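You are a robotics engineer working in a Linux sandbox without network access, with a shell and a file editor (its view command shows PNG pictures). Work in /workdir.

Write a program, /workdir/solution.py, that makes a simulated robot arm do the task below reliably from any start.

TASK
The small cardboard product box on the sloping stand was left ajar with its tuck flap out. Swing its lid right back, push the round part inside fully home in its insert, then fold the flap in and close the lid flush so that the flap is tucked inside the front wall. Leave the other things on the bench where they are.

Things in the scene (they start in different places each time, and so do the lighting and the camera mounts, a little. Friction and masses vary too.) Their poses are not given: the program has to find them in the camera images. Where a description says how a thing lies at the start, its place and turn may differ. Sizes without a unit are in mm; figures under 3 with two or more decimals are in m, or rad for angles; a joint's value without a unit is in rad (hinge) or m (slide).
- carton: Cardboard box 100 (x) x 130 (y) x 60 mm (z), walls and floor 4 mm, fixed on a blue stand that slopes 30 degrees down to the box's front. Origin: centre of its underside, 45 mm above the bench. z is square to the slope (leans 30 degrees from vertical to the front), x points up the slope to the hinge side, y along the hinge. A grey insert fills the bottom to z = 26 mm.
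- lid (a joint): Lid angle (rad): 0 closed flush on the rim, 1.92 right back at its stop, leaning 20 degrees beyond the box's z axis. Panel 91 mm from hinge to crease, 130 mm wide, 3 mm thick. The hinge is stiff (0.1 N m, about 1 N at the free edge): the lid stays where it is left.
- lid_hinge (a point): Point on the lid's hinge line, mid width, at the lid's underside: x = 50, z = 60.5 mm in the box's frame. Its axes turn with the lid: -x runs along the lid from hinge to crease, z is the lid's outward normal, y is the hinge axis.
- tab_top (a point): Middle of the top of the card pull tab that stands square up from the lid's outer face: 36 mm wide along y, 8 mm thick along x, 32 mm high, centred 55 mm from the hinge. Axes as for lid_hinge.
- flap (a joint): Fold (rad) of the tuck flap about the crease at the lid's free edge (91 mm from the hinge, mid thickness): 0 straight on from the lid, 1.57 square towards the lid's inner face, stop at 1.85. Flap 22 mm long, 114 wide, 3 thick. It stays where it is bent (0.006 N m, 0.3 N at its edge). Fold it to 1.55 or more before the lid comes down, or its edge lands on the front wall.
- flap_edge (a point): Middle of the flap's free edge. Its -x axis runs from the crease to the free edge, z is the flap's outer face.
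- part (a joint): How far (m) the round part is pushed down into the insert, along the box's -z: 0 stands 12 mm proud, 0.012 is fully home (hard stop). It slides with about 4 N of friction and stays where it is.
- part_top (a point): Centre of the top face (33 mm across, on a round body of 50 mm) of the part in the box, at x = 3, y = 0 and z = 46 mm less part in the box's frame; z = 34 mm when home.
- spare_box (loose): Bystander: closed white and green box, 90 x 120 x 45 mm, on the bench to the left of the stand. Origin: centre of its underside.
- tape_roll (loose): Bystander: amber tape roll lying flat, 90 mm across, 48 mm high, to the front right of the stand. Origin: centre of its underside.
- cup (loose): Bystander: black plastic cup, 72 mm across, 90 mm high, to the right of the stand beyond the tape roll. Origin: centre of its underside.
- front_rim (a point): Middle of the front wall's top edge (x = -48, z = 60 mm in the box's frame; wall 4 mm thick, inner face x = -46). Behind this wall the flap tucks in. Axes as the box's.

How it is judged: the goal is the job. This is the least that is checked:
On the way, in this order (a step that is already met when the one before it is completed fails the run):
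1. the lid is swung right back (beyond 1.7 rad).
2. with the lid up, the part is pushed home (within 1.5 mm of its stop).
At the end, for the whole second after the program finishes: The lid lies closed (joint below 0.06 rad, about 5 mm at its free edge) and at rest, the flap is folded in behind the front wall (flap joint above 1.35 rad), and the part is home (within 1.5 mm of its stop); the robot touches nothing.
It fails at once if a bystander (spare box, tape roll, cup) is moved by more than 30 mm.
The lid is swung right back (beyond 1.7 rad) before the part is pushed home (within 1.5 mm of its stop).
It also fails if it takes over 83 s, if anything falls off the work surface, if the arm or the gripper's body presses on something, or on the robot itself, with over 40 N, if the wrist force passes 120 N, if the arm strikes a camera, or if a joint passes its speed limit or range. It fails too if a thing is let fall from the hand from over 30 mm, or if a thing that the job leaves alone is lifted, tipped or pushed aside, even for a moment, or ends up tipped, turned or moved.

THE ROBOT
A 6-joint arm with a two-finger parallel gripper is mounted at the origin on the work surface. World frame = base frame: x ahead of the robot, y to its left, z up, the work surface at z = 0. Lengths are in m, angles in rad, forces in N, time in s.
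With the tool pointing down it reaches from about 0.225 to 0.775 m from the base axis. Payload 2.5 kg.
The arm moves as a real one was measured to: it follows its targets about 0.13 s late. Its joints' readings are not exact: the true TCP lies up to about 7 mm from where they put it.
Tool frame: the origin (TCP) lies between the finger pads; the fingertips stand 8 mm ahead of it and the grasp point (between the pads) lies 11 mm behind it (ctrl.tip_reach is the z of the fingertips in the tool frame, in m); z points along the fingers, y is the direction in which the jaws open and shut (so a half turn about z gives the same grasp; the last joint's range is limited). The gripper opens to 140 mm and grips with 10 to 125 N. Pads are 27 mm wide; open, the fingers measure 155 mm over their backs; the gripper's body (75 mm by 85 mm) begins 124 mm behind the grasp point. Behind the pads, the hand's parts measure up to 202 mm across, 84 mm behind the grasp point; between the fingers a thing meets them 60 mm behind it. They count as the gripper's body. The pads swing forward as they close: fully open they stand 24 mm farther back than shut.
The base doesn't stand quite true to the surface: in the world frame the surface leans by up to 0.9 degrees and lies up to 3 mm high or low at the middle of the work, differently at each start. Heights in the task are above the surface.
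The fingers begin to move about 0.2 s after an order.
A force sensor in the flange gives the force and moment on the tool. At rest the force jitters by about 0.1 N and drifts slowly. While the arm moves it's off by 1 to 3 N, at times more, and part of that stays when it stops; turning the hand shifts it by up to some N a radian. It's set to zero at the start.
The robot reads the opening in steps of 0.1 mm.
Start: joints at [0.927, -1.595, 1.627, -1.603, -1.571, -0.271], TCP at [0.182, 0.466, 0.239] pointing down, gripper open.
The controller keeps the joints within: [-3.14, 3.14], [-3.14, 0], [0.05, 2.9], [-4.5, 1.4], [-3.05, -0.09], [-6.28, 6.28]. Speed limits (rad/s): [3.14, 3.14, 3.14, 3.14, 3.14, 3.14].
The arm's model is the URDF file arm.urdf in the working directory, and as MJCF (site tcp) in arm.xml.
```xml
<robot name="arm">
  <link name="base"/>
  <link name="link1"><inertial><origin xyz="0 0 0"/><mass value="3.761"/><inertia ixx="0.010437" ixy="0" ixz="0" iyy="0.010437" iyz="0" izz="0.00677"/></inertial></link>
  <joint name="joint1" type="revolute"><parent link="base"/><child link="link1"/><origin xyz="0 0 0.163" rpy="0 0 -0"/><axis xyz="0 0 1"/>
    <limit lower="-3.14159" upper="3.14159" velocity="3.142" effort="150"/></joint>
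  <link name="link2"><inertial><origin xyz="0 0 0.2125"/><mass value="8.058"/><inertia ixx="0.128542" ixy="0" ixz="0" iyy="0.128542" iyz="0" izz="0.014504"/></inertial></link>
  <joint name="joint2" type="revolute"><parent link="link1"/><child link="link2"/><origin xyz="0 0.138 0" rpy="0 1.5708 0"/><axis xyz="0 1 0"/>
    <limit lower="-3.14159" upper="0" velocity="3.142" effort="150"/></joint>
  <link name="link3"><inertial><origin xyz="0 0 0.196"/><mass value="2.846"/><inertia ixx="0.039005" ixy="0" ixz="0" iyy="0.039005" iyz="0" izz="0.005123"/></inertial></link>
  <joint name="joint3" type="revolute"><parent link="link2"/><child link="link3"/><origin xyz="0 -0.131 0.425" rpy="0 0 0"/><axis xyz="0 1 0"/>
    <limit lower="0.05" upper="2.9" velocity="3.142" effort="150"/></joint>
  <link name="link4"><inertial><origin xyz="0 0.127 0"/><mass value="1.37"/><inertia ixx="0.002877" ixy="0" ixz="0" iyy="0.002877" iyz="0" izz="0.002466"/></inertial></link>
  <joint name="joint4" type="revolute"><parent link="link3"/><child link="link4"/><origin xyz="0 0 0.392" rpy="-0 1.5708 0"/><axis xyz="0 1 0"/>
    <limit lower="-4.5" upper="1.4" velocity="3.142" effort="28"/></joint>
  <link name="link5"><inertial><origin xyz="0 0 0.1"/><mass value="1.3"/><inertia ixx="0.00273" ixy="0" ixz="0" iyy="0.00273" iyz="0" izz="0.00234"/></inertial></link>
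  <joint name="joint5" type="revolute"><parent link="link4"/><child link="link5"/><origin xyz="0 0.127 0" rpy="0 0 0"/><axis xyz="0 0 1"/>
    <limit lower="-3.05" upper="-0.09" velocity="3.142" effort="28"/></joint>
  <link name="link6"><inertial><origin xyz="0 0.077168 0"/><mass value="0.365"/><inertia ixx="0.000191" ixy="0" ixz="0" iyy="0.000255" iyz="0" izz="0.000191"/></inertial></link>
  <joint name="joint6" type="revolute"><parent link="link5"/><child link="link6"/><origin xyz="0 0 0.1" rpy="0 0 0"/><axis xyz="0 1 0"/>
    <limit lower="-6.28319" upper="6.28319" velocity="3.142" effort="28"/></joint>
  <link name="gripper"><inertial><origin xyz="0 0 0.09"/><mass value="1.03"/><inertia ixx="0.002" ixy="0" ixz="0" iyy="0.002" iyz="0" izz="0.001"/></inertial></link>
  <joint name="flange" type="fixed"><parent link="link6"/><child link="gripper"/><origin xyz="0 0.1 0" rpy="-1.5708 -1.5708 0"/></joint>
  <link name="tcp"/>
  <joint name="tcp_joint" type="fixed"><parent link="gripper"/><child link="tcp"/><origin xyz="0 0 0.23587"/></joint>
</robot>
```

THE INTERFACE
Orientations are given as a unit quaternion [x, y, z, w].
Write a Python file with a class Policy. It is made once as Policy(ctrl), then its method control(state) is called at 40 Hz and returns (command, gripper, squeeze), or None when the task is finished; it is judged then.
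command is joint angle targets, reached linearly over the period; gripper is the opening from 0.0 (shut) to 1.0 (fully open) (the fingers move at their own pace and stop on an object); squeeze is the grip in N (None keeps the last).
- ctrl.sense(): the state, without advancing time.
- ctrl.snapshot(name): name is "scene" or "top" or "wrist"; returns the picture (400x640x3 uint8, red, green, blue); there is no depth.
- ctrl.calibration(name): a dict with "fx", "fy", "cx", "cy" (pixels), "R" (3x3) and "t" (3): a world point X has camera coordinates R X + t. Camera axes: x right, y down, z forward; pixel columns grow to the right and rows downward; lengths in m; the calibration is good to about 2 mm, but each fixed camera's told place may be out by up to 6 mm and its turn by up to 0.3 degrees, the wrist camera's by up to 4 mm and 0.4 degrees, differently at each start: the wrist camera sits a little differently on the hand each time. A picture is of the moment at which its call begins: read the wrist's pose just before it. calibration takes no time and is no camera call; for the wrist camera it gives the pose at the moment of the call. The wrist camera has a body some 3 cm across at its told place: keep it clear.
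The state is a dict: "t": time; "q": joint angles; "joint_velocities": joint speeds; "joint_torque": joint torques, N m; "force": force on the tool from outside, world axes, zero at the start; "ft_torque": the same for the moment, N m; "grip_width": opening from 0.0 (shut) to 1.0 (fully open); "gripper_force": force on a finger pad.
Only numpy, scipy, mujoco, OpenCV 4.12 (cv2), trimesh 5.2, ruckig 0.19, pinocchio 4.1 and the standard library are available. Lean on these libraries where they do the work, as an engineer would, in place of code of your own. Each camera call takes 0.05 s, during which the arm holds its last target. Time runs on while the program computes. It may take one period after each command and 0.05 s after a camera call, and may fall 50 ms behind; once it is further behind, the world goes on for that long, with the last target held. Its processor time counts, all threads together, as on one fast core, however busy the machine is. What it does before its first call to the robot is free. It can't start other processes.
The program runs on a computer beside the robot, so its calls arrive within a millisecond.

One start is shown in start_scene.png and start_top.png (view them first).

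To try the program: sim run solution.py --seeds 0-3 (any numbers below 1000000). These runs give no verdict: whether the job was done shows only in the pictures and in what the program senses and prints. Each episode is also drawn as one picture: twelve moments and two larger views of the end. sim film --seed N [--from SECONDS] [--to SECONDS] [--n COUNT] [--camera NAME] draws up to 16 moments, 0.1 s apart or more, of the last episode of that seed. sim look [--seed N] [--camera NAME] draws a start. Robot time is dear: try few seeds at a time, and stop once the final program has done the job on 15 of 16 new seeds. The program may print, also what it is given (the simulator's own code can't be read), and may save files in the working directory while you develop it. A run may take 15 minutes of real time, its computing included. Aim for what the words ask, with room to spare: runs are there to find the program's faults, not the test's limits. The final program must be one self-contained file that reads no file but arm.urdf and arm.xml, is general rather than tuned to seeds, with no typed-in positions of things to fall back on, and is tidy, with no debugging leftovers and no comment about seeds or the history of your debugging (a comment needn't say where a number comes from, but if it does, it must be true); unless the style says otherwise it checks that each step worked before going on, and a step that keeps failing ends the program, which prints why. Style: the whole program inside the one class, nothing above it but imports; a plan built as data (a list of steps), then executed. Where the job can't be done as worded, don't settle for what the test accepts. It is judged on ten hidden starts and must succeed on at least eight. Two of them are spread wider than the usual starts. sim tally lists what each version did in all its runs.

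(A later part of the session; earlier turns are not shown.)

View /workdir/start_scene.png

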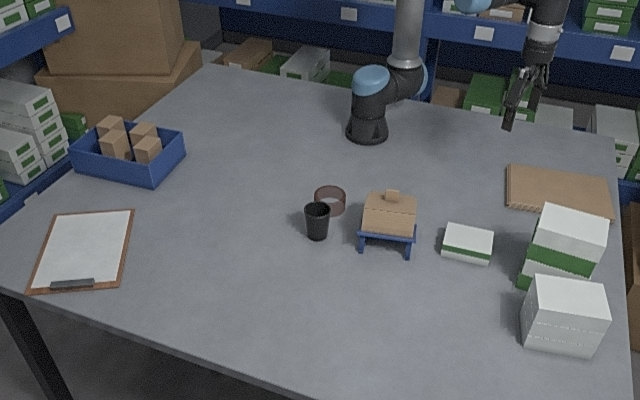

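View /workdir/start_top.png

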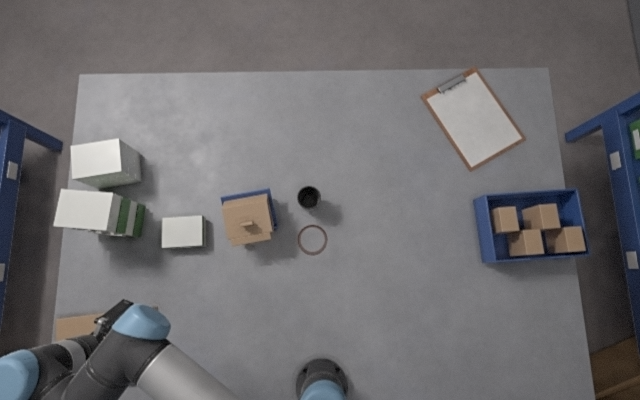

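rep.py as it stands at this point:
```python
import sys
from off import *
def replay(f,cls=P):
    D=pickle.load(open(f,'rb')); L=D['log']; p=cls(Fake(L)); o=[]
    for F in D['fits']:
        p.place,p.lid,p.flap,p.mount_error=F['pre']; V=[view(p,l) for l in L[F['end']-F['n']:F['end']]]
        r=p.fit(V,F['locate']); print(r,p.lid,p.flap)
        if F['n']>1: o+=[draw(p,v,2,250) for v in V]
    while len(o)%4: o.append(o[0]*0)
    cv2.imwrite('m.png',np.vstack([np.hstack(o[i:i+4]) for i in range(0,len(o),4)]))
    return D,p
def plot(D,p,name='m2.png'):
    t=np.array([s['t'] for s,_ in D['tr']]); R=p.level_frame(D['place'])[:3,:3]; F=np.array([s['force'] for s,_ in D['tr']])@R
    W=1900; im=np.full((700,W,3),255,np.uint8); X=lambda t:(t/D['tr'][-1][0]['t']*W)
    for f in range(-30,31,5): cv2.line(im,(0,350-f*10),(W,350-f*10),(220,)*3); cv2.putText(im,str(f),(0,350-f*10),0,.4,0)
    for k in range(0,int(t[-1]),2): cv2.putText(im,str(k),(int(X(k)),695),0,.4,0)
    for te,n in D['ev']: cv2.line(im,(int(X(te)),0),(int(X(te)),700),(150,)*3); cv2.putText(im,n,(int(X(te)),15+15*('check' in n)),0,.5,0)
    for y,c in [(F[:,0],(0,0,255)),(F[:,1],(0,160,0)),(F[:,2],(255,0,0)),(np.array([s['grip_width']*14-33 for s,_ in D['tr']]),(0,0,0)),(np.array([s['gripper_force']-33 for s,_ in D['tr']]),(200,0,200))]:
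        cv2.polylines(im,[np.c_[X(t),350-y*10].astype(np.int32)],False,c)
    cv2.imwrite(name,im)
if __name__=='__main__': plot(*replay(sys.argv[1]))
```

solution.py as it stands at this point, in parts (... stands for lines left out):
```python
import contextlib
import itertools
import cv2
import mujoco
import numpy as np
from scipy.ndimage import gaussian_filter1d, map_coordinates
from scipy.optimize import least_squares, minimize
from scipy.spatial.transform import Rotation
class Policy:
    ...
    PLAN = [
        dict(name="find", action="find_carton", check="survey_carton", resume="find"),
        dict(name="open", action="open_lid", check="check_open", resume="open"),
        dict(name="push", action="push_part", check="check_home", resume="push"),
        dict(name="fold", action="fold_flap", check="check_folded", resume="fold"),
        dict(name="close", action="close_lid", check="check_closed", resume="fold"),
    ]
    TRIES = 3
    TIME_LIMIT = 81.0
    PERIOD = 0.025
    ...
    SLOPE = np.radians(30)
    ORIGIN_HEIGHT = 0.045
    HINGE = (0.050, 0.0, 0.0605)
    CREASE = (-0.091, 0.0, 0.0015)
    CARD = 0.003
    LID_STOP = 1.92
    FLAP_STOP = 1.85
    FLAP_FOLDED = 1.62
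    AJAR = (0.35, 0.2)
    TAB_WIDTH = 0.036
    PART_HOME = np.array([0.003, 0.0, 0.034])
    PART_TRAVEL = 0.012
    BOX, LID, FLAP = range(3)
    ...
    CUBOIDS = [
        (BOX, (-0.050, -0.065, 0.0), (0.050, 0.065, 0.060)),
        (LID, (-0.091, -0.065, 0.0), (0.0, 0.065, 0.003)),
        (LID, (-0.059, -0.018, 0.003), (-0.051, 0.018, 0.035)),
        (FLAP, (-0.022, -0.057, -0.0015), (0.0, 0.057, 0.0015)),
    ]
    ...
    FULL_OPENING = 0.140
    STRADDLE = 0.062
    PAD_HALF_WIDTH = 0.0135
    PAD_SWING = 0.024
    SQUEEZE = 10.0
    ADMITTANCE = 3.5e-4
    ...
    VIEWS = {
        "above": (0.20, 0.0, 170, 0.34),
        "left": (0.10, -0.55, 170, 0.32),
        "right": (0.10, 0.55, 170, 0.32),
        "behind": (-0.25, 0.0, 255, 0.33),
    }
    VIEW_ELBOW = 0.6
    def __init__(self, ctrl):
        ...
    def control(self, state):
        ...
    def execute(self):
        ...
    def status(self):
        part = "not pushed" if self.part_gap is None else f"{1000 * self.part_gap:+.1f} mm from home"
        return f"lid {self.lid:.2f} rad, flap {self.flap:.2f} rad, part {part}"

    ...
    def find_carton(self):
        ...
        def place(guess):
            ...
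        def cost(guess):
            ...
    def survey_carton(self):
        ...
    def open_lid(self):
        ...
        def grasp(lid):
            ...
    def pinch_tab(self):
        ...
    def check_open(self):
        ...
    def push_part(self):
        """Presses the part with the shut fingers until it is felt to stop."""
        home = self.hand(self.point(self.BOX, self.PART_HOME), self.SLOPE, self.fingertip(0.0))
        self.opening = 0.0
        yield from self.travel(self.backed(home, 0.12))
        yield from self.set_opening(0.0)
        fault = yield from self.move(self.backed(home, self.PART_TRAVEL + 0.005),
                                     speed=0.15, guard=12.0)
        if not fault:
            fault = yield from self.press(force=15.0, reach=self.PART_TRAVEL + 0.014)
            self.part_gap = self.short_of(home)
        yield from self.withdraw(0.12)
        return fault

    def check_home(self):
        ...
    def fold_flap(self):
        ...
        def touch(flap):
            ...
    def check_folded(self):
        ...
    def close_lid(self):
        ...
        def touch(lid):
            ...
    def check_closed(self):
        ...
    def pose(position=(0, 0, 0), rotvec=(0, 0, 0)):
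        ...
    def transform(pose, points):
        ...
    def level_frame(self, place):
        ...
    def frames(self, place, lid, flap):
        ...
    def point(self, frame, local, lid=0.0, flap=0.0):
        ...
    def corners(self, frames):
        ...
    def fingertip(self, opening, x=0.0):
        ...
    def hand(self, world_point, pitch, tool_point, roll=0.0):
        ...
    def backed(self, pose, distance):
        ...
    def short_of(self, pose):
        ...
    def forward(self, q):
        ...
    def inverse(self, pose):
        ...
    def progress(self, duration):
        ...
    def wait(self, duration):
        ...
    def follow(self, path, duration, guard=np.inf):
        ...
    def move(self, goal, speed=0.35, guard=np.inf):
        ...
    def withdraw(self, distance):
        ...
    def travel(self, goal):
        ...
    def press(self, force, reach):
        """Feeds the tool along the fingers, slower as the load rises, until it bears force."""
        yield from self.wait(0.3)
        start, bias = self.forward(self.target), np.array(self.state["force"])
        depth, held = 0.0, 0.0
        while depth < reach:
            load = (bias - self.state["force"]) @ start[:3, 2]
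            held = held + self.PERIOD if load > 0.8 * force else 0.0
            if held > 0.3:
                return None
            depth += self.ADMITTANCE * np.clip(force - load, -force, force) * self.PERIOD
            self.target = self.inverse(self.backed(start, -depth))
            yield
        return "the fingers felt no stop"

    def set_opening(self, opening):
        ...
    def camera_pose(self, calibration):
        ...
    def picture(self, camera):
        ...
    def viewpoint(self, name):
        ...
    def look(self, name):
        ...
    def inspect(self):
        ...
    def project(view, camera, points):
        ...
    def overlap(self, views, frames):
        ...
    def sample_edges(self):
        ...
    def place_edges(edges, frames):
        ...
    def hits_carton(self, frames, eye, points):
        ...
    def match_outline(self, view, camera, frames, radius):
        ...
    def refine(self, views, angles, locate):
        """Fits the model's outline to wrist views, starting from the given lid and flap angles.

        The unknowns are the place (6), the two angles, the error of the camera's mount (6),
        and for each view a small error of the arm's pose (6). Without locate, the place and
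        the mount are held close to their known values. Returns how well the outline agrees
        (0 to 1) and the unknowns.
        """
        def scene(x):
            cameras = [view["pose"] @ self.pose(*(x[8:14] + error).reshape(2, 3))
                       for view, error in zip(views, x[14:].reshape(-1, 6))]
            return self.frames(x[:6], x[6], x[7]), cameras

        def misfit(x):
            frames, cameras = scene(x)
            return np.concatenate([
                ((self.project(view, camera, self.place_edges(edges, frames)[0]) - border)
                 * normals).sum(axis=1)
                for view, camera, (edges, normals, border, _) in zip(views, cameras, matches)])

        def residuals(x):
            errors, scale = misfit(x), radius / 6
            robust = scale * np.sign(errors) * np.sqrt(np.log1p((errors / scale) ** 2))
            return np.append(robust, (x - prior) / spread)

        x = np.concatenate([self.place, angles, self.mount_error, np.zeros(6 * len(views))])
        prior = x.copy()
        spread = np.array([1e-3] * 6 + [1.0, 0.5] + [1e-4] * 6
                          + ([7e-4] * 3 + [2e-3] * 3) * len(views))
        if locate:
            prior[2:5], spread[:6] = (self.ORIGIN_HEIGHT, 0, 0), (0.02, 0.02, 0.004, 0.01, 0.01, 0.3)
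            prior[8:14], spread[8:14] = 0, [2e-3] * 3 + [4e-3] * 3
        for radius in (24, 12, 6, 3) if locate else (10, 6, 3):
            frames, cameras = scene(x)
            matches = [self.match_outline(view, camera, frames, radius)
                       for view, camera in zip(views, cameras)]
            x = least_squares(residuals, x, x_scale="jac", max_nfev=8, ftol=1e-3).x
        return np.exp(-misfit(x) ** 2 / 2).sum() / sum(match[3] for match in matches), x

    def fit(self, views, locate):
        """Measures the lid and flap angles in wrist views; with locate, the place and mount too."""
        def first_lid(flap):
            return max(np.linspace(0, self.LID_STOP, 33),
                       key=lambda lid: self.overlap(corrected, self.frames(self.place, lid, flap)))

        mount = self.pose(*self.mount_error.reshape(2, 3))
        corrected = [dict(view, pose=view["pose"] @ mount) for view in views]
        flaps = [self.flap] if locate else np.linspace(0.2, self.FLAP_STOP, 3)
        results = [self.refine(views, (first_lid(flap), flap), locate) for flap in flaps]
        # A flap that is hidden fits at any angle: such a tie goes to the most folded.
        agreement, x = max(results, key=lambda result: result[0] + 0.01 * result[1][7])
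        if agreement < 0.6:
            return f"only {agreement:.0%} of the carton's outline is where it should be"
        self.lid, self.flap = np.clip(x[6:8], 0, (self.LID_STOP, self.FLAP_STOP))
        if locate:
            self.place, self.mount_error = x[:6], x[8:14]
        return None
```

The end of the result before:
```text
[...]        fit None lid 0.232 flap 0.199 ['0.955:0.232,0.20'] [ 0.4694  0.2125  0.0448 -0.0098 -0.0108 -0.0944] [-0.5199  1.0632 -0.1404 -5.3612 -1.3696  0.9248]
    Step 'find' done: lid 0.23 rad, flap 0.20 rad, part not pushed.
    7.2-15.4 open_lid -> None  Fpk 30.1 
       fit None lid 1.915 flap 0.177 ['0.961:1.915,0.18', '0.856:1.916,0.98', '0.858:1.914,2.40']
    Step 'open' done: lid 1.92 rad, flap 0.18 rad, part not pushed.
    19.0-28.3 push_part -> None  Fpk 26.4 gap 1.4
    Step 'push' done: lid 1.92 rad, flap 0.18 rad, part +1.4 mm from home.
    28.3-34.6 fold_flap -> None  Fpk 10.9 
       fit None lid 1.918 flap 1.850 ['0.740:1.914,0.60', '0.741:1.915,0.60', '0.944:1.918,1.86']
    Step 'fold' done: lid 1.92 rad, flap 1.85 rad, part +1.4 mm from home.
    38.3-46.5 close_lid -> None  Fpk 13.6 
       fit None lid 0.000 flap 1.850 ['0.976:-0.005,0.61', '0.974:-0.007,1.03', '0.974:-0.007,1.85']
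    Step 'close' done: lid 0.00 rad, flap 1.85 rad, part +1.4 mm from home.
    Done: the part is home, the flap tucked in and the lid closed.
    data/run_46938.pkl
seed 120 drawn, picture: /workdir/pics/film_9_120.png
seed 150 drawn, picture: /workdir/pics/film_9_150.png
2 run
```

```bash
cd /workdir; python3 - <<'E'
s=open('rep.py').read()
s=s.replace("        if F['n']>1:","        p.refine(V,(p.lid,p.flap),F['locate'])\n        if F['n']>1:")
open('rep.py','w').write(s)
E
python3 rep.py data/run_52151.pkl
```

View /workdir/m.png

View /workdir/m2.png

```text
None 0.24891127120311218 0.04726600685027021
None 0.23929606878908938 0.048302667539826864
None 1.9124796561527433 0.02718257825382934
None 1.9174102517362823 1.85
None 0.00016144491430300988 1.85
```

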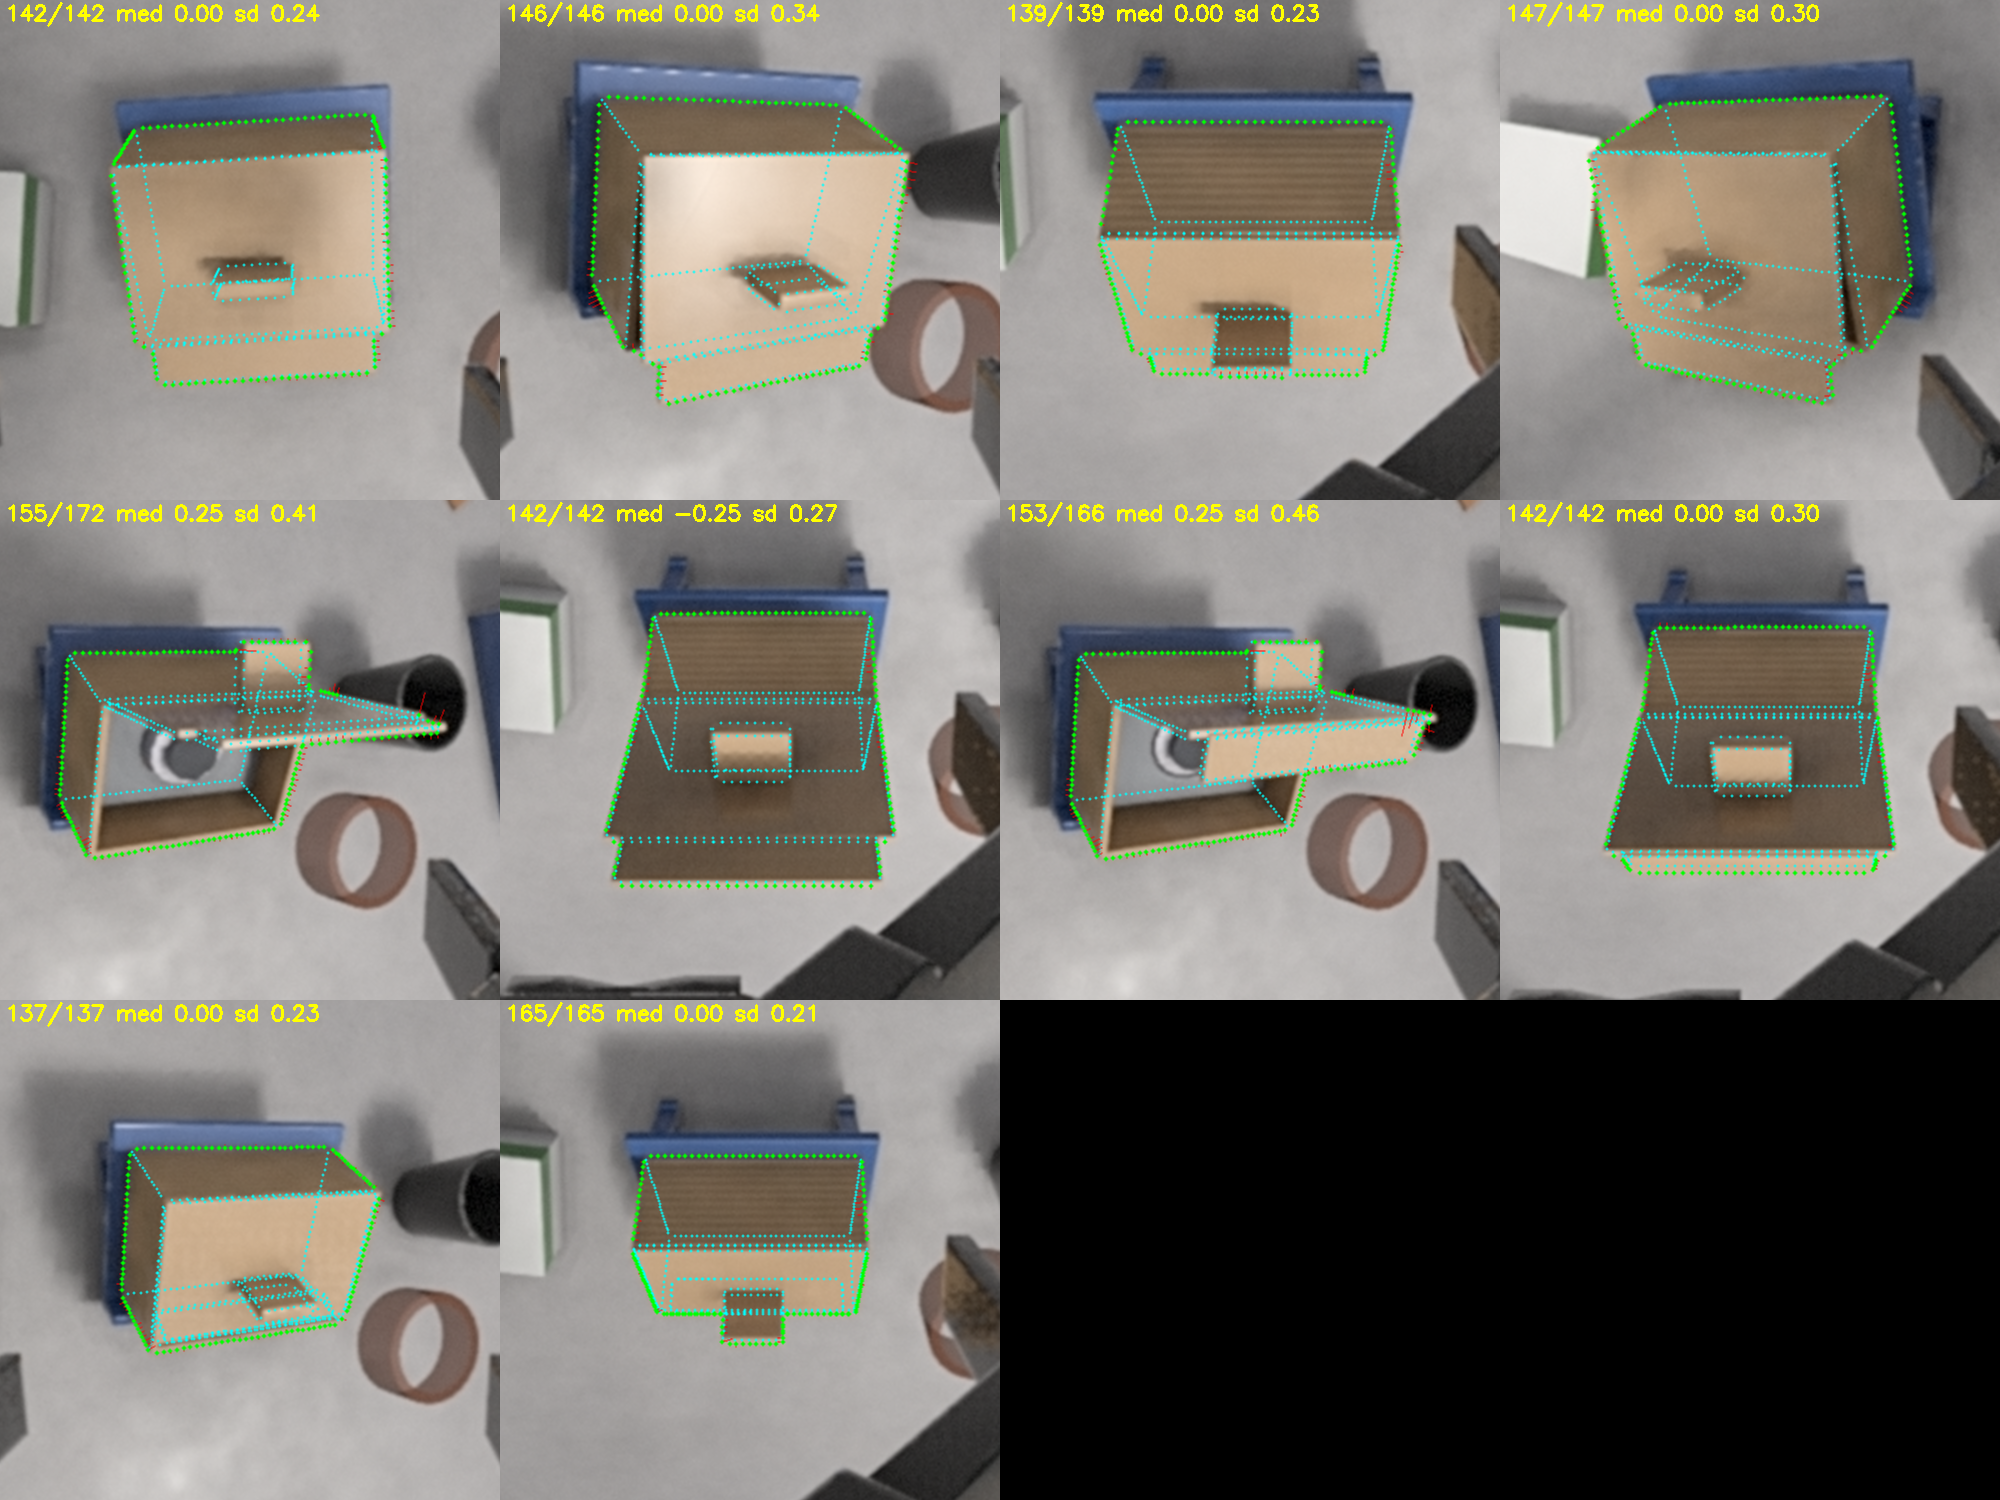

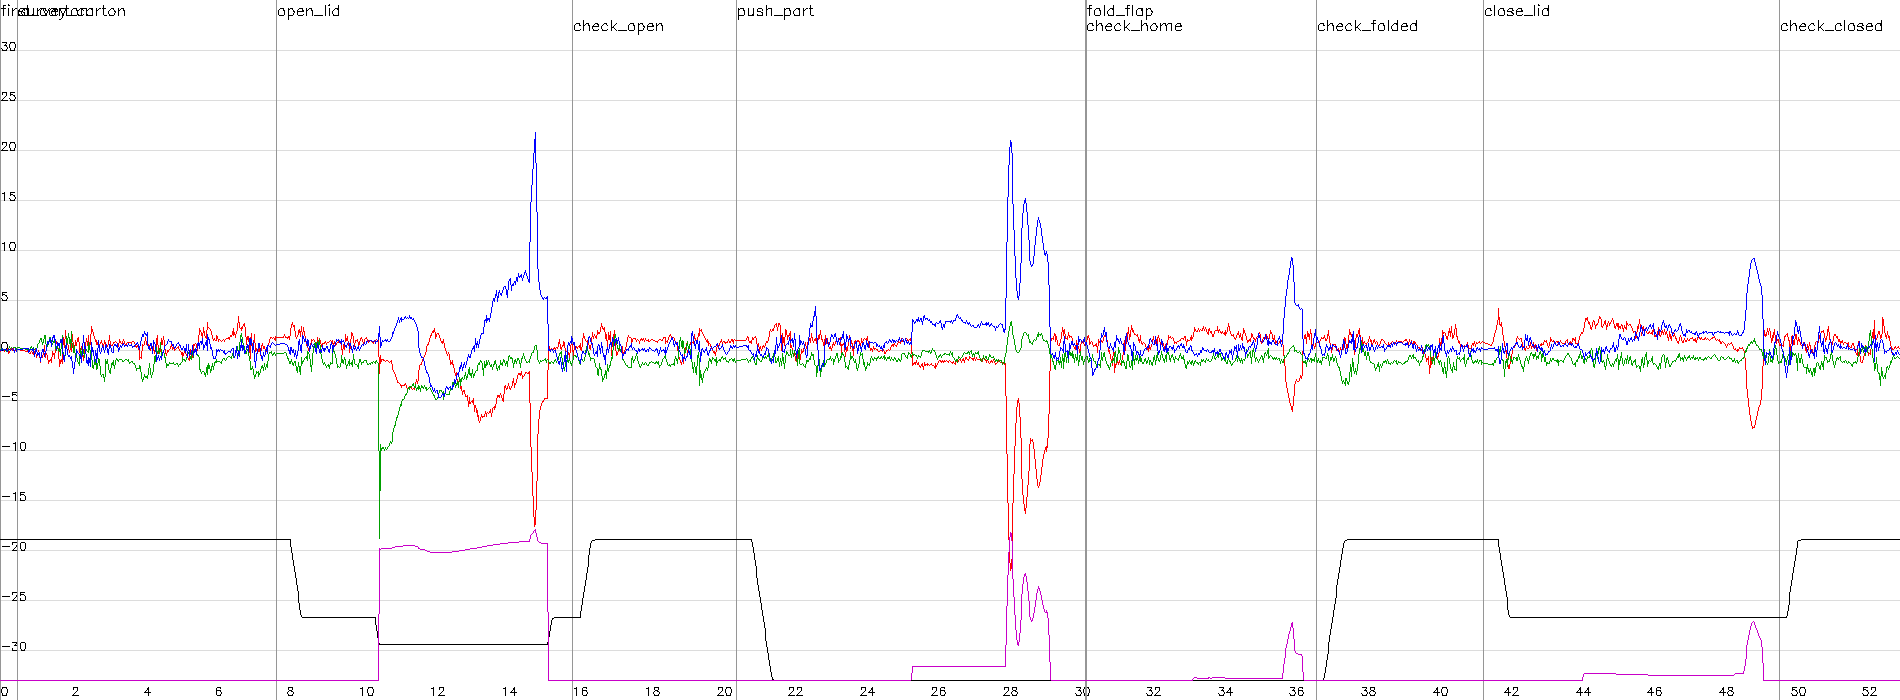

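```bash
cd /workdir; python3 - <<'E'
s=open('solution.py').read()
def rep(a,b):
    global s
    assert s.count(a)==1,a
    s=s.replace(a,b)
rep("np.clip(force - load, -force, force)","np.clip(force - load, 0, force)")
rep("held > 0.3","held > 0.25")
rep("force=15.0","force=14.0")
rep("""        flaps = [self.flap] if locate else np.linspace(0.2, self.FLAP_STOP, 3)
        results = [self.refine(views, (first_lid(flap), flap), locate) for flap in flaps]
""","""        flaps = [self.flap] if locate else np.linspace(0.2, self.FLAP_STOP, 3)
        results = [self.refine(views, (lid, flap), locate)
                   for flap in flaps for lid in {first_lid(flap), self.lid}]
""")
rep("""        return np.exp(-misfit""","""        if x[7] > self.FLAP_STOP + 0.25:
            return 0.0, x
        return np.exp(-misfit""")
rep("(0 to 1) and the unknowns.","(0 to 1, and 0 for a flap far beyond its stop) and the unknowns.")
rep("""            prior[2:5], spread[:6] = (self.ORIGIN_HEIGHT, 0, 0), (0.02, 0.02, 0.004, 0.01, 0.01, 0.3)
            prior[8:14], spread[8:14] = 0, [2e-3] * 3 + [4e-3] * 3
""","""            prior[2:5], prior[8:14] = (self.ORIGIN_HEIGHT, 0, 0), 0
            spread[:6] = 0.02, 0.02, 0.004, 0.01, 0.01, 0.3
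            spread[8:14] = [2e-3] * 3 + [4e-3] * 3
""")
rep("""        part = "not pushed" if self.part_gap is None else f"{1000 * self.part_gap:+.1f} mm from home"
        return f"lid {self.lid:.2f} rad, flap {self.flap:.2f} rad, part {part}"
""","""        text = f"lid {self.lid:.2f} rad, flap {self.flap:.2f} rad"
        if self.part_gap is not None:
            text += f", part's stop felt {1000 * self.part_gap:+.1f} mm from where expected"
        return text
""")
open('solution.py','w').write(s)
E
for f in data/run_5*.pkl data/run_4*.pkl; do python3 rep.py $f; done; cat solution.py; awk 'length>100' solution.py
```

```text
None 0.24789951404176272 0.04702864988075949
None 0.23929606878908938 0.048302667539826864
None 1.9124796561527433 0.02718257825382934
None 1.9176908190691613 1.85
None 0.00016144491430300988 1.85
None 0.2571165790393474 0.22867664972534904
None 0.2318267109021637 0.19890973146093485
None 1.915280975021929 0.17694239011521798
None 1.9178703729599667 1.85
None 0.0 1.85
None 0.22541344592689685 0.15688069109550049
None 0.20491085831702183 0.13755113428916624
None 1.918255645427096 0.1916403009406719
None 0.0 0.0
None 1.92 0.09804899326096589
None 1.91452803935694 1.85
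None 0.0 1.85
import contextlib
import itertools

import cv2
import mujoco
import numpy as np
from scipy.ndimage import gaussian_filter1d, map_coordinates
from scipy.optimize import least_squares, minimize
from scipy.spatial.transform import Rotation


class Policy:
    """Opens the carton, pushes its part home, folds the flap in and closes the lid.

    The carton's pose and its lid and flap angles come from fitting the outline of a cuboid
    model to the pictures. Actions and checks are generators that yield once per control
    period and return None on success or a string that says what is wrong.
    Units are m, rad, N and s; poses are 4x4 matrices.
    """

    # A step whose action or check fails sends the plan back to the step named in "resume".
    PLAN = [
        dict(name="find", action="find_carton", check="survey_carton", resume="find"),
        dict(name="open", action="open_lid", check="check_open", resume="open"),
        dict(name="push", action="push_part", check="check_home", resume="push"),
        dict(name="fold", action="fold_flap", check="check_folded", resume="fold"),
        dict(name="close", action="close_lid", check="check_closed", resume="fold"),
    ]
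    TRIES = 3
    TIME_LIMIT = 81.0
    PERIOD = 0.025

    # The carton, in its own frame.
    SLOPE = np.radians(30)
    ORIGIN_HEIGHT = 0.045
    HINGE = (0.050, 0.0, 0.0605)
    CREASE = (-0.091, 0.0, 0.0015)
    CARD = 0.003
    LID_STOP = 1.92
    FLAP_STOP = 1.85
    FLAP_FOLDED = 1.62
    AJAR = (0.35, 0.2)
    TAB_WIDTH = 0.036
    PART_HOME = np.array([0.003, 0.0, 0.034])
    PART_TRAVEL = 0.012
    BOX, LID, FLAP = range(3)
    # Body, lid, tab and flap: the frame that carries each, and two opposite corners.
    CUBOIDS = [
        (BOX, (-0.050, -0.065, 0.0), (0.050, 0.065, 0.060)),
        (LID, (-0.091, -0.065, 0.0), (0.0, 0.065, 0.003)),
        (LID, (-0.059, -0.018, 0.003), (-0.051, 0.018, 0.035)),
        (FLAP, (-0.022, -0.057, -0.0015), (0.0, 0.057, 0.0015)),
    ]

    # The hand.
    FULL_OPENING = 0.140
    STRADDLE = 0.062
    PAD_HALF_WIDTH = 0.0135
    PAD_SWING = 0.024
    SQUEEZE = 10.0
    ADMITTANCE = 3.5e-4

    # Wrist views: the hand's pitch and roll, the carton's row in the picture, its distance.
    VIEWS = {
        "above": (0.20, 0.0, 170, 0.34),
        "left": (0.10, -0.55, 170, 0.32),
        "right": (0.10, 0.55, 170, 0.32),
        "behind": (-0.25, 0.0, 255, 0.33),
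    }
    VIEW_ELBOW = 0.6

    def __init__(self, ctrl):
        self.ctrl = ctrl
        self.model = mujoco.MjModel.from_xml_path("arm.xml")
        self.data = mujoco.MjData(self.model)
        self.edges = self.sample_edges()
        self.state = ctrl.sense()
        self.target = np.array(self.state["q"])
        self.opening = self.FULL_OPENING
        self.start_pose = self.forward(self.target)
        self.hand_eye = np.linalg.inv(self.start_pose) @ self.camera_pose(ctrl.calibration("wrist"))
        self.mount_error = np.zeros(6)
        self.place = None
        self.lid = None
        self.flap = None
        self.part_gap = None
        self.routine = self.execute()

    def control(self, state):
        self.state = state
        if state["t"] > self.TIME_LIMIT:
            print("Giving up: out of time.")
            return None
        try:
            next(self.routine)
        except StopIteration:
            return None
        except RuntimeError as error:
            print(f"Giving up: {error}.")
            return None
        return self.target, self.opening / self.FULL_OPENING, self.SQUEEZE

    def execute(self):
        names = [step["name"] for step in self.PLAN]
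        failures = dict.fromkeys(names, 0)
        index = 0
        while index < len(self.PLAN):
            step = self.PLAN[index]
            fault = yield from getattr(self, step["action"])()
            fault = fault or (yield from getattr(self, step["check"])())
            if not fault:
                print(f"Step '{step['name']}' done: {self.status()}.")
                index += 1
                continue
            failures[step["name"]] += 1
            if failures[step["name"]] == self.TRIES:
                print(f"Giving up: step '{step['name']}' keeps failing: {fault}.")
                return
            print(f"Step '{step['name']}' failed: {fault}. Trying again.")
            index = names.index(step["resume"])
        print("Done: the part is home, the flap tucked in and the lid closed.")

    def status(self):
        text = f"lid {self.lid:.2f} rad, flap {self.flap:.2f} rad"
        if self.part_gap is not None:
            text += f", part's stop felt {1000 * self.part_gap:+.1f} mm from where expected"
        return text

    # ------------------------------------------------------------------ steps

    def find_carton(self):
        """Picks the patch of cardboard that best matches the carton in both fixed cameras."""
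        def place(guess):
            return np.array([*guess[:2], self.ORIGIN_HEIGHT, 0.0, 0.0, guess[2]])

        def cost(guess):
            return -self.overlap(views, self.frames(place(guess), self.lid, self.flap))

        yield from self.move(self.start_pose, speed=0.5)
        views = [self.picture("top"), self.picture("scene")]
        self.lid, self.flap = self.AJAR
        middle = np.vstack(self.corners(self.frames(np.zeros(6), *self.AJAR))[:2]).mean(axis=0)
        guesses = []
        for view in views:
            mask = cv2.morphologyEx(view["card"], cv2.MORPH_OPEN, np.ones((9, 9), np.uint8))
            _, _, stats, centres = cv2.connectedComponentsWithStats(mask)
            eye, axes = view["pose"][:3, 3], view["pose"][:3, :3]
            for area, centre in zip(stats[1:, cv2.CC_STAT_AREA], centres[1:]):
                ray = axes @ np.append((centre - view["centre"]) / view["focal"], 1)
                depth = (self.ORIGIN_HEIGHT + middle[2] - eye[2]) / ray[2]
                if 0.005 < area * depth ** 2 / view["focal"].prod() < 0.035:
                    for yaw in np.radians(np.arange(-90, 91, 15)):
                        origin = eye + depth * ray - Rotation.from_euler("z", yaw).apply(middle)
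                        guesses.append(np.append(origin[:2], yaw))
        simplex = np.vstack([np.zeros(3), np.diag([0.01, 0.01, 0.15])])
        results = [minimize(cost, guess, method="Nelder-Mead",
                            options=dict(initial_simplex=guess + simplex, maxfev=70))
                   for guess in sorted(guesses, key=cost)[:12]]
        best = min(results, key=lambda result: result.fun, default=None)
        if best is None or -best.fun < 0.55:
            return "nothing on the bench looks like the carton"
        self.place = place(best.x)
        return None

    def survey_carton(self):
        """Confirms the carton from close by, and measures it and the wrist camera's mount."""
        views = [(yield from self.look("above"))]
        self.fit(views, locate=True)
        for name in ("left", "behind", "right"):
            views.append((yield from self.look(name)))
        return self.fit(views, locate=True)

    def open_lid(self):
        """Pinches the tab lightly by its edges, so that it can pivot between the pads."""
        def grasp(lid):
            pivot = self.point(self.LID, (-0.055, 0.0, 0.025), lid)
            return self.hand(pivot, 0.55 - 0.3 * lid, (0.0, 0.0, 0.0))

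        # The tab creeps in the pinch, so the hand goes a little beyond the lid's stop.
        start, end = self.lid, self.LID_STOP + 0.12
        self.opening = self.STRADDLE
        yield from self.travel(self.backed(grasp(start), 0.05))
        fault = yield from self.move(grasp(start), speed=0.08, guard=12.0)
        fault = fault or (yield from self.pinch_tab())
        if not fault:
            centring = np.linalg.inv(grasp(start)) @ self.forward(self.target)
            yield from self.follow(lambda u: grasp(start + u * (end - start)) @ centring,
                                   1.0 + 1.6 * (end - start), guard=20.0)
            yield from self.wait(0.2)
            self.lid = self.LID_STOP
        yield from self.set_opening(self.STRADDLE)
        yield from self.withdraw(0.06)
        return fault

    def pinch_tab(self):
        """Shuts the fingers on the tab, then gives way sideways to even out their load."""
        yield from self.wait(0.15)
        start, bias = self.forward(self.target), np.array(self.state["force"])
        yield from self.set_opening(0.0)
        if abs(self.state["grip_width"] * self.FULL_OPENING - self.TAB_WIDTH) > 0.006:
            return "the fingers missed the tab"
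        shift = 0.0
        for _ in self.wait(0.6):
            load = (self.state["force"] - bias) @ start[:3, 1]
            shift += self.ADMITTANCE * np.clip(load, -20, 20) * self.PERIOD
            self.target = self.inverse(start @ self.pose((0, shift, 0)))
            yield
        return None

    def check_open(self):
        fault = yield from self.inspect()
        if not fault and self.lid < 1.8:
            fault = f"the lid is only at {self.lid:.2f} rad"
        return fault

    def push_part(self):
        """Presses the part with the shut fingers until it is felt to stop."""
        home = self.hand(self.point(self.BOX, self.PART_HOME), self.SLOPE, self.fingertip(0.0))
        self.opening = 0.0
        yield from self.travel(self.backed(home, 0.12))
        yield from self.set_opening(0.0)
        fault = yield from self.move(self.backed(home, self.PART_TRAVEL + 0.005),
                                     speed=0.15, guard=12.0)
        if not fault:
            fault = yield from self.press(force=14.0, reach=self.PART_TRAVEL + 0.014)
            self.part_gap = self.short_of(home)
        yield from self.withdraw(0.12)
        return fault

    def check_home(self):
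        yield
        if abs(self.part_gap) > 0.005:
            return f"the part stopped {1000 * self.part_gap:.1f} mm from its seat"
        return None

    def fold_flap(self):
        """Rolls the flap over with the edge of the shut fingertips, which end flat on it."""
        def touch(flap):
            contact = self.point(self.FLAP, (-0.015, 0.0, self.CARD / 2), self.lid, flap)
            pitch = self.SLOPE + end - self.lid - 0.25 * (end - flap)
            return self.hand(contact, pitch, self.fingertip(0.0, -self.PAD_HALF_WIDTH))

        if self.flap >= self.FLAP_FOLDED:
            return None
        if self.lid < 1.7:
            fault = (yield from self.open_lid()) or (yield from self.check_open())
            if fault:
                return fault
        start, end = -0.15, self.FLAP_STOP - 0.05
        behind = touch(start) @ self.pose((0.012, 0.0, 0.0))
        self.opening = 0.0
        yield from self.travel(self.backed(behind, 0.04))
        yield from self.set_opening(0.0)
        fault = yield from self.move(behind, speed=0.08, guard=12.0)
        if not fault:
            yield from self.move(touch(start), speed=0.04)
            yield from self.follow(lambda u: touch(start + u * (end - start)), 3.0, guard=10.0)
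            yield from self.wait(0.25)
        yield from self.withdraw(0.04)
        return fault

    def check_folded(self):
        fault = yield from self.inspect()
        if not fault and self.flap < self.FLAP_FOLDED:
            fault = f"the flap is only at {self.flap:.2f} rad"
        return fault

    def close_lid(self):
        """Pushes the lid down with a finger on either side of the tab."""
        def touch(lid):
            contact = self.point(self.LID, (-0.076, 0.0, self.CARD), lid)
            return self.hand(contact, self.SLOPE - 0.28 * lid,
                             self.fingertip(self.STRADDLE, -self.PAD_HALF_WIDTH))

        start, end = self.lid + 0.15, 0.06
        self.opening = self.STRADDLE
        yield from self.travel(self.backed(touch(start), 0.05))
        fault = yield from self.move(touch(start), speed=0.08, guard=12.0)
        fault = fault or (yield from self.follow(
            lambda u: touch(start + u * (end - start)), 4.0, guard=12.0))
        fault = fault or (yield from self.press(force=8.0, reach=0.012))
        yield from self.withdraw(0.06)
        if fault:
            yield from self.inspect()
        return fault

    def check_closed(self):
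        fault = yield from self.inspect()
        if not fault and self.lid > 0.04:
            fault = f"the lid is still open by {self.lid:.2f} rad"
        # Under a closed lid the flap is either hidden inside or lies nearly flat on the rim.
        if not fault and self.flap < 0.45:
            fault = "the flap lies outside the front wall"
        return fault

    # --------------------------------------------------------------- geometry

    @staticmethod
    def pose(position=(0, 0, 0), rotvec=(0, 0, 0)):
        matrix = np.eye(4)
        matrix[:3, :3] = cv2.Rodrigues(np.array(rotvec, float))[0]
        matrix[:3, 3] = position
        return matrix

    @staticmethod
    def transform(pose, points):
        return np.asarray(points) @ pose[:3, :3].T + pose[:3, 3]

    def level_frame(self, place):
        """The carton's frame without its slope; place is x, y, z, two leans and the yaw."""
        return self.pose(place[:3], (*place[3:5], 0)) @ self.pose(rotvec=(0, 0, place[5]))

    def frames(self, place, lid, flap):
        """World poses of the box, the lid and the flap."""
        box_pose = self.level_frame(place) @ self.pose(rotvec=(0, -self.SLOPE, 0))
        lid_pose = box_pose @ self.pose(self.HINGE, (0, lid, 0))
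        return np.array([box_pose, lid_pose, lid_pose @ self.pose(self.CREASE, (0, -flap, 0))])

    def point(self, frame, local, lid=0.0, flap=0.0):
        return self.transform(self.frames(self.place, lid, flap)[frame], local)

    def corners(self, frames):
        return [self.transform(frames[frame], list(itertools.product(*zip(low, high))))
                for frame, low, high in self.CUBOIDS]

    def fingertip(self, opening, x=0.0):
        """A point in the plane of the fingertips, in the tool frame."""
        return x, 0.0, self.ctrl.tip_reach - self.PAD_SWING * (opening / self.FULL_OPENING) ** 2.5

    def hand(self, world_point, pitch, tool_point, roll=0.0):
        """Tool pose that puts tool_point on world_point, with the jaws along the hinge.

        At zero pitch the tool points down; a positive one leans it to the carton's front.
        """
        pose = self.pose(world_point)
< truncated lines 353-362 >
...urn (pose[:3, 3] - self.forward(self.state["q"])[:3, 3]) @ pose[:3, 2]

    # ----------------------------------------------------------------- motion

    def forward(self, q):
        self.data.qpos[:] = q
        mujoco.mj_kinematics(self.model, self.data)
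        site = self.data.site("tcp")
        pose = self.pose(site.xpos)
        pose[:3, :3] = site.xmat.reshape(3, 3)
        return pose

    def inverse(self, pose):
        """Joint angles for pose, on the same branch as the present target."""
        q = self.target.copy()
        low, high = self.model.jnt_range.T
        jacobian = np.zeros((6, 6))
        for _ in range(60):
            now = self.forward(q)
            error = np.append(pose[:3, 3] - now[:3, 3],
                              Rotation.from_matrix(pose[:3, :3] @ now[:3, :3].T).as_rotvec())
            if np.abs(error).max() < 1e-6:
                return q
            mujoco.mj_comPos(self.model, self.data)
            mujoco.mj_jacSite(self.model, self.data, jacobian[:3], jacobian[3:],
                              self.model.site("tcp").id)
            step = np.linalg.solve(jacobian.T @ jacobian + 1e-5 * np.eye(6), jacobian.T @ error)
            q = np.clip(q + step * min(1.0, 0.3 / np.abs(step).max()), low + 0.03, high - 0.03)
        raise RuntimeError("the carton is out of the arm's reach")

    def progress(self, duration):
        """Minimum-jerk run from 0 to 1; its peak rate is 1.875 times its mean."""
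        u = np.linspace(0, 1, int(np.ceil(duration / self.PERIOD)) + 1)[1:]
        return u ** 3 * (10 - 15 * u + 6 * u ** 2)

    def wait(self, duration):
        for _ in range(round(duration / self.PERIOD)):
            yield

    def follow(self, path, duration, guard=np.inf):
        """Takes the tool along path(0..1), stopping if the force changes by more than guard."""
        bias = np.array(self.state["force"])
        for u in self.progress(duration):
            if np.linalg.norm(self.state["force"] - bias) > guard:
                self.target = np.array(self.state["q"])
                return "the hand met something in its way"
            goal = self.inverse(path(u))
            periods = int(np.abs(goal - self.target).max() / (2.2 * self.PERIOD)) + 1
            for q in np.linspace(self.target, goal, periods + 1)[1:]:
                self.target = q
                yield

    def move(self, goal, speed=0.35, guard=np.inf):
        """Moves the tool in a straight line; speed is the peak speed."""
        start = self.forward(self.target)
        change = np.linalg.inv(start) @ goal
        shift, turn = change[:3, 3], Rotation.from_matrix(change[:3, :3]).as_rotvec()
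        duration = 1.875 * max(np.linalg.norm(shift) / speed, np.linalg.norm(turn) / 1.2, 0.25)
        return (yield from self.follow(lambda u: start @ self.pose(u * shift, u * turn),
                                       duration, guard))

    def withdraw(self, distance):
        yield from self.move(self.backed(self.forward(self.target), distance), speed=0.2)

    def travel(self, goal):
        """Goes to goal by a way that passes above the carton."""
        corners = np.vstack(self.corners(self.frames(self.place, self.lid, self.flap)))
        clear = corners[:, 2].max() + 0.035
        start, end = self.forward(self.target), goal.copy()
        if start[2, 3] < clear - 0.005:
            start[2, 3] = clear
            yield from self.move(start)
        if end[2, 3] < clear - 0.005:
            end[2, 3] = clear
            yield from self.move(end)
        yield from self.move(goal, speed=0.5)

    def press(self, force, reach):
        """Feeds the tool along the fingers, slower as the load rises, until it bears force."""
        yield from self.wait(0.3)
        start, bias = self.forward(self.target), np.array(self.state["force"])
        depth, held = 0.0, 0.0
        while depth < reach:
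            load = (bias - self.state["force"]) @ start[:3, 2]
            held = held + self.PERIOD if load > 0.8 * force else 0.0
            if held > 0.25:
                return None
            depth += self.ADMITTANCE * np.clip(force - load, 0, force) * self.PERIOD
            self.target = self.inverse(self.backed(start, -depth))
            yield
        return "the fingers felt no stop"

    def set_opening(self, opening):
        """Orders the fingers and waits until they have arrived or stalled."""
        self.opening = opening
        widths = []
        while len(widths) < 16 or np.ptp(widths[-8:]) > 0.0003:
            widths.append(self.state["grip_width"] * self.FULL_OPENING)
            if abs(widths[-1] - opening) < 0.001:
                return
            yield

    # ----------------------------------------------------------------- vision

    def camera_pose(self, calibration):
        pose = self.pose(calibration["t"])
        pose[:3, :3] = calibration["R"]
        return np.linalg.inv(pose)

    def picture(self, camera):
        """A view: the camera's model, the picture's red less blue, and a mask of cardboard."""
        calibration = self.ctrl.calibration(camera)
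        image = self.ctrl.snapshot(camera).astype(np.float32)
        # The grey bench fills most of every picture and sets the white balance.
        sample = image[::8, ::8].reshape(-1, 3) + 1
        image /= np.median(sample / sample.mean(axis=1, keepdims=True), axis=0)
        red, green, blue = cv2.split(image)
        tint = np.minimum(red - blue, 3 * np.minimum(red - green, green - blue))
        return dict(pose=self.camera_pose(calibration), warmth=red - blue,
                    card=(tint > np.clip(0.16 * green, 12, 19)).astype(np.uint8),
                    focal=np.array([calibration["fx"], calibration["fy"]]),
                    centre=np.array([calibration["cx"], calibration["cy"]]))

    def viewpoint(self, name):
        """Tool pose for a wrist view, leant towards the base as far as the arm's reach demands."""
        pitch, roll, row, distance = self.VIEWS[name]
        calibration = self.ctrl.calibration("wrist")
        ray = np.array([0.0, (row - calibration["cy"]) / calibration["fy"], 1.0])
        aim = self.transform(self.hand_eye, (distance + 0.03 * self.lid) * ray) * (1, 0, 1)
        middle = (self.point(self.BOX, (0, 0, self.HINGE[2]))
                  + self.point(self.LID, np.divide(self.CREASE, 2), self.lid)) / 2
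        wanted = self.hand((0, 0, 0), pitch, aim, roll)
        axis = np.cross(middle, (0, 0, 1)) / np.linalg.norm(middle[:2])
        for lean in np.arange(0, 1.0, 0.04):
            pose = self.pose(middle, lean * axis) @ wanted
            with contextlib.suppress(RuntimeError):
                if self.inverse(pose)[2] > self.VIEW_ELBOW:
                    return pose
        raise RuntimeError("no view of the carton is within the arm's reach")

    def look(self, name):
        """Takes a wrist picture of the carton, framed between the open fingers."""
        self.opening = self.FULL_OPENING
        yield from self.travel(self.viewpoint(name))
        yield from self.wait(0.35)
        yield from self.set_opening(self.FULL_OPENING)
        return self.picture("wrist")

    def inspect(self):
        """Measures the lid and flap angles afresh, from behind and from the nearer side."""
        left_is_nearer = self.level_frame(self.place)[:3, 1] @ self.place[:3] < 0
        views = []
        for name in ("left" if left_is_nearer else "right", "behind"):
            views.append((yield from self.look(name)))
        return self.fit(views, locate=False)

    @staticmethod
    def project(view, camera, points):
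        local = (points - camera[:3, 3]) @ camera[:3, :3]
        return local[:, :2] / local[:, 2:] * view["focal"] + view["centre"]

    def overlap(self, views, frames):
        """Mean intersection over union of the model's silhouette and the cardboard near it."""
        scores = []
        cuboids = self.corners(frames)
        for view in views:
            pixels = np.array([self.project(view, view["pose"], c) for c in cuboids])
            low, high = pixels.min(axis=(0, 1)), pixels.max(axis=(0, 1))
            margin = 0.3 * (high - low).max()
            low, high = np.maximum([low - margin, high + margin], 0).astype(int)
            card = view["card"][low[1]:high[1], low[0]:high[0]]
            if not card.any():
                return 0.0
            drawn = np.zeros_like(card)
            for corners in (16 * (pixels - low)).astype(np.int32):
                cv2.fillConvexPoly(drawn, cv2.convexHull(corners), 1, shift=4)
            scores.append(np.count_nonzero(drawn & card) / np.count_nonzero(drawn | card))
        return np.mean(scores)

    def sample_edges(self):
        """Points along the cuboids' edges: rows of frame, local position, local direction."""
        rows = []
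        for frame, low, high in self.CUBOIDS:
            for axis in range(3):
                values = list(zip(low, high))
                count = round((high[axis] - low[axis]) / 0.004)
                values[axis] = np.linspace(low[axis], high[axis], count + 1)[1:-1]
                rows += [(frame, *p, *np.eye(3)[axis]) for p in itertools.product(*values)]
        return np.array(rows)

    @staticmethod
    def place_edges(edges, frames):
        """World positions and directions of edge points."""
        poses = frames[edges[:, 0].astype(int)]
        return (np.einsum("nij,nj->ni", poses[:, :3, :3], edges[:, 1:4]) + poses[:, :3, 3],
                np.einsum("nij,nj->ni", poses[:, :3, :3], edges[:, 4:]))

    def hits_carton(self, frames, eye, points):
        """Whether each line of sight from eye through a point meets the model."""
        hit = np.zeros(len(points), bool)
        for frame, low, high in self.CUBOIDS:
            to_local = np.linalg.inv(frames[frame])
            origin = self.transform(to_local, eye)
            rays = self.transform(to_local, points) - origin + 1e-12
            a, b = (low - origin) / rays, (high - origin) / rays
            hit |= np.minimum(a, b).max(axis=1) < np.maximum(a, b).min(axis=1)
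        return hit

    def match_outline(self, view, camera, frames, radius):
        """Seeks the cardboard's border within radius pixels of each point of the outline.

        Returns the matched edge points, their outward normals and the border's pixels,
        and the number of points sought.
        """
        points, directions = self.place_edges(self.edges, frames)
        eye = camera[:3, 3]
        aside = np.cross(points - eye, directions)
        aside *= 1e-4 / np.linalg.norm(aside, axis=1, keepdims=True)
        outward = (self.hits_carton(frames, eye, points - aside).astype(int)
                   - self.hits_carton(frames, eye, points + aside))
        outline = outward != 0
        pixels = self.project(view, camera, points[outline])
        normals = self.project(view, camera, (points + outward[:, None] * aside)[outline]) - pixels
        normals /= np.linalg.norm(normals, axis=1, keepdims=True)
        offsets = np.arange(-radius - 4, radius + 4.1, 0.25)
        probes = pixels[:, None] + offsets[:, None] * normals[:, None]
        profiles = map_coordinates(view["warmth"], (probes[..., 1], probes[..., 0]),
                                   order=1, mode="nearest")
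        drops = -4 * gaussian_filter1d(profiles, 5, axis=1, order=1)
        shifts = offsets[drops.argmax(axis=1)]
        good = (drops.max(axis=1) > 2.5) & (np.abs(shifts) <= radius)
        border = pixels + shifts[:, None] * normals
        return self.edges[outline][good], normals[good], border[good], len(pixels)

    def refine(self, views, angles, locate):
        """Fits the model's outline to wrist views, starting from the given lid and flap angles.

        The unknowns are the place (6), the two angles, the error of the camera's mount (6),
        and for each view a small error of the arm's pose (6). Without locate, the place and
        the mount are held close to their known values. Returns how well the outline agrees
        (0 to 1, and 0 for a flap far beyond its stop) and the unknowns.
        """
        def scene(x):
            cameras = [view["pose"] @ self.pose(*(x[8:14] + error).reshape(2, 3))
                       for view, error in zip(views, x[14:].reshape(-1, 6))]
            return self.frames(x[:6], x[6], x[7]), cameras

        def misfit(x):
            frames, cameras = scene(x)
            return np.concatenate([
                ((self.project(view, camera, self.place_edges(edges, frames)[0]) - border)
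                 * normals).sum(axis=1)
                for view, camera, (edges, normals, border, _) in zip(views, cameras, matches)])

        def residuals(x):
            errors, scale = misfit(x), radius / 6
            robust = scale * np.sign(errors) * np.sqrt(np.log1p((errors / scale) ** 2))
            return np.append(robust, (x - prior) / spread)

        x = np.concatenate([self.place, angles, self.mount_error, np.zeros(6 * len(views))])
        prior = x.copy()
        spread = np.array([1e-3] * 6 + [1.0, 0.5] + [1e-4] * 6
                          + ([7e-4] * 3 + [2e-3] * 3) * len(views))
        if locate:
            prior[2:5], prior[8:14] = (self.ORIGIN_HEIGHT, 0, 0), 0
            spread[:6] = 0.02, 0.02, 0.004, 0.01, 0.01, 0.3
            spread[8:14] = [2e-3] * 3 + [4e-3] * 3
        for radius in (24, 12, 6, 3) if locate else (10, 6, 3):
            frames, cameras = scene(x)
            matches = [self.match_outline(view, camera, frames, radius)
                       for view, camera in zip(views, cameras)]
            x = least_squares(residuals, x, x_scale="jac", max_nfev=8, ftol=1e-3).x
        if x[7] > self.FLAP_STOP + 0.25:
            return 0.0, x
        return np.exp(-misfit(x) ** 2 / 2).sum() / sum(match[3] for match in matches), x

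    def fit(self, views, locate):
        """Measures the lid and flap angles in wrist views; with locate, the place and mount too."""
        def first_lid(flap):
            return max(np.linspace(0, self.LID_STOP, 33),
                       key=lambda lid: self.overlap(corrected, self.frames(self.place, lid, flap)))

        mount = self.pose(*self.mount_error.reshape(2, 3))
        corrected = [dict(view, pose=view["pose"] @ mount) for view in views]
        flaps = [self.flap] if locate else np.linspace(0.2, self.FLAP_STOP, 3)
        results = [self.refine(views, (lid, flap), locate)
                   for flap in flaps for lid in {first_lid(flap), self.lid}]
        # A flap that is hidden fits at any angle: such a tie goes to the most folded.
        agreement, x = max(results, key=lambda result: result[0] + 0.01 * result[1][7])
        if agreement < 0.6:
            return f"only {agreement:.0%} of the carton's outline is where it should be"
        self.lid, self.flap = np.clip(x[6:8], 0, (self.LID_STOP, self.FLAP_STOP))
        if locate:
            self.place, self.mount_error = x[:6], x[8:14]
        return None
```

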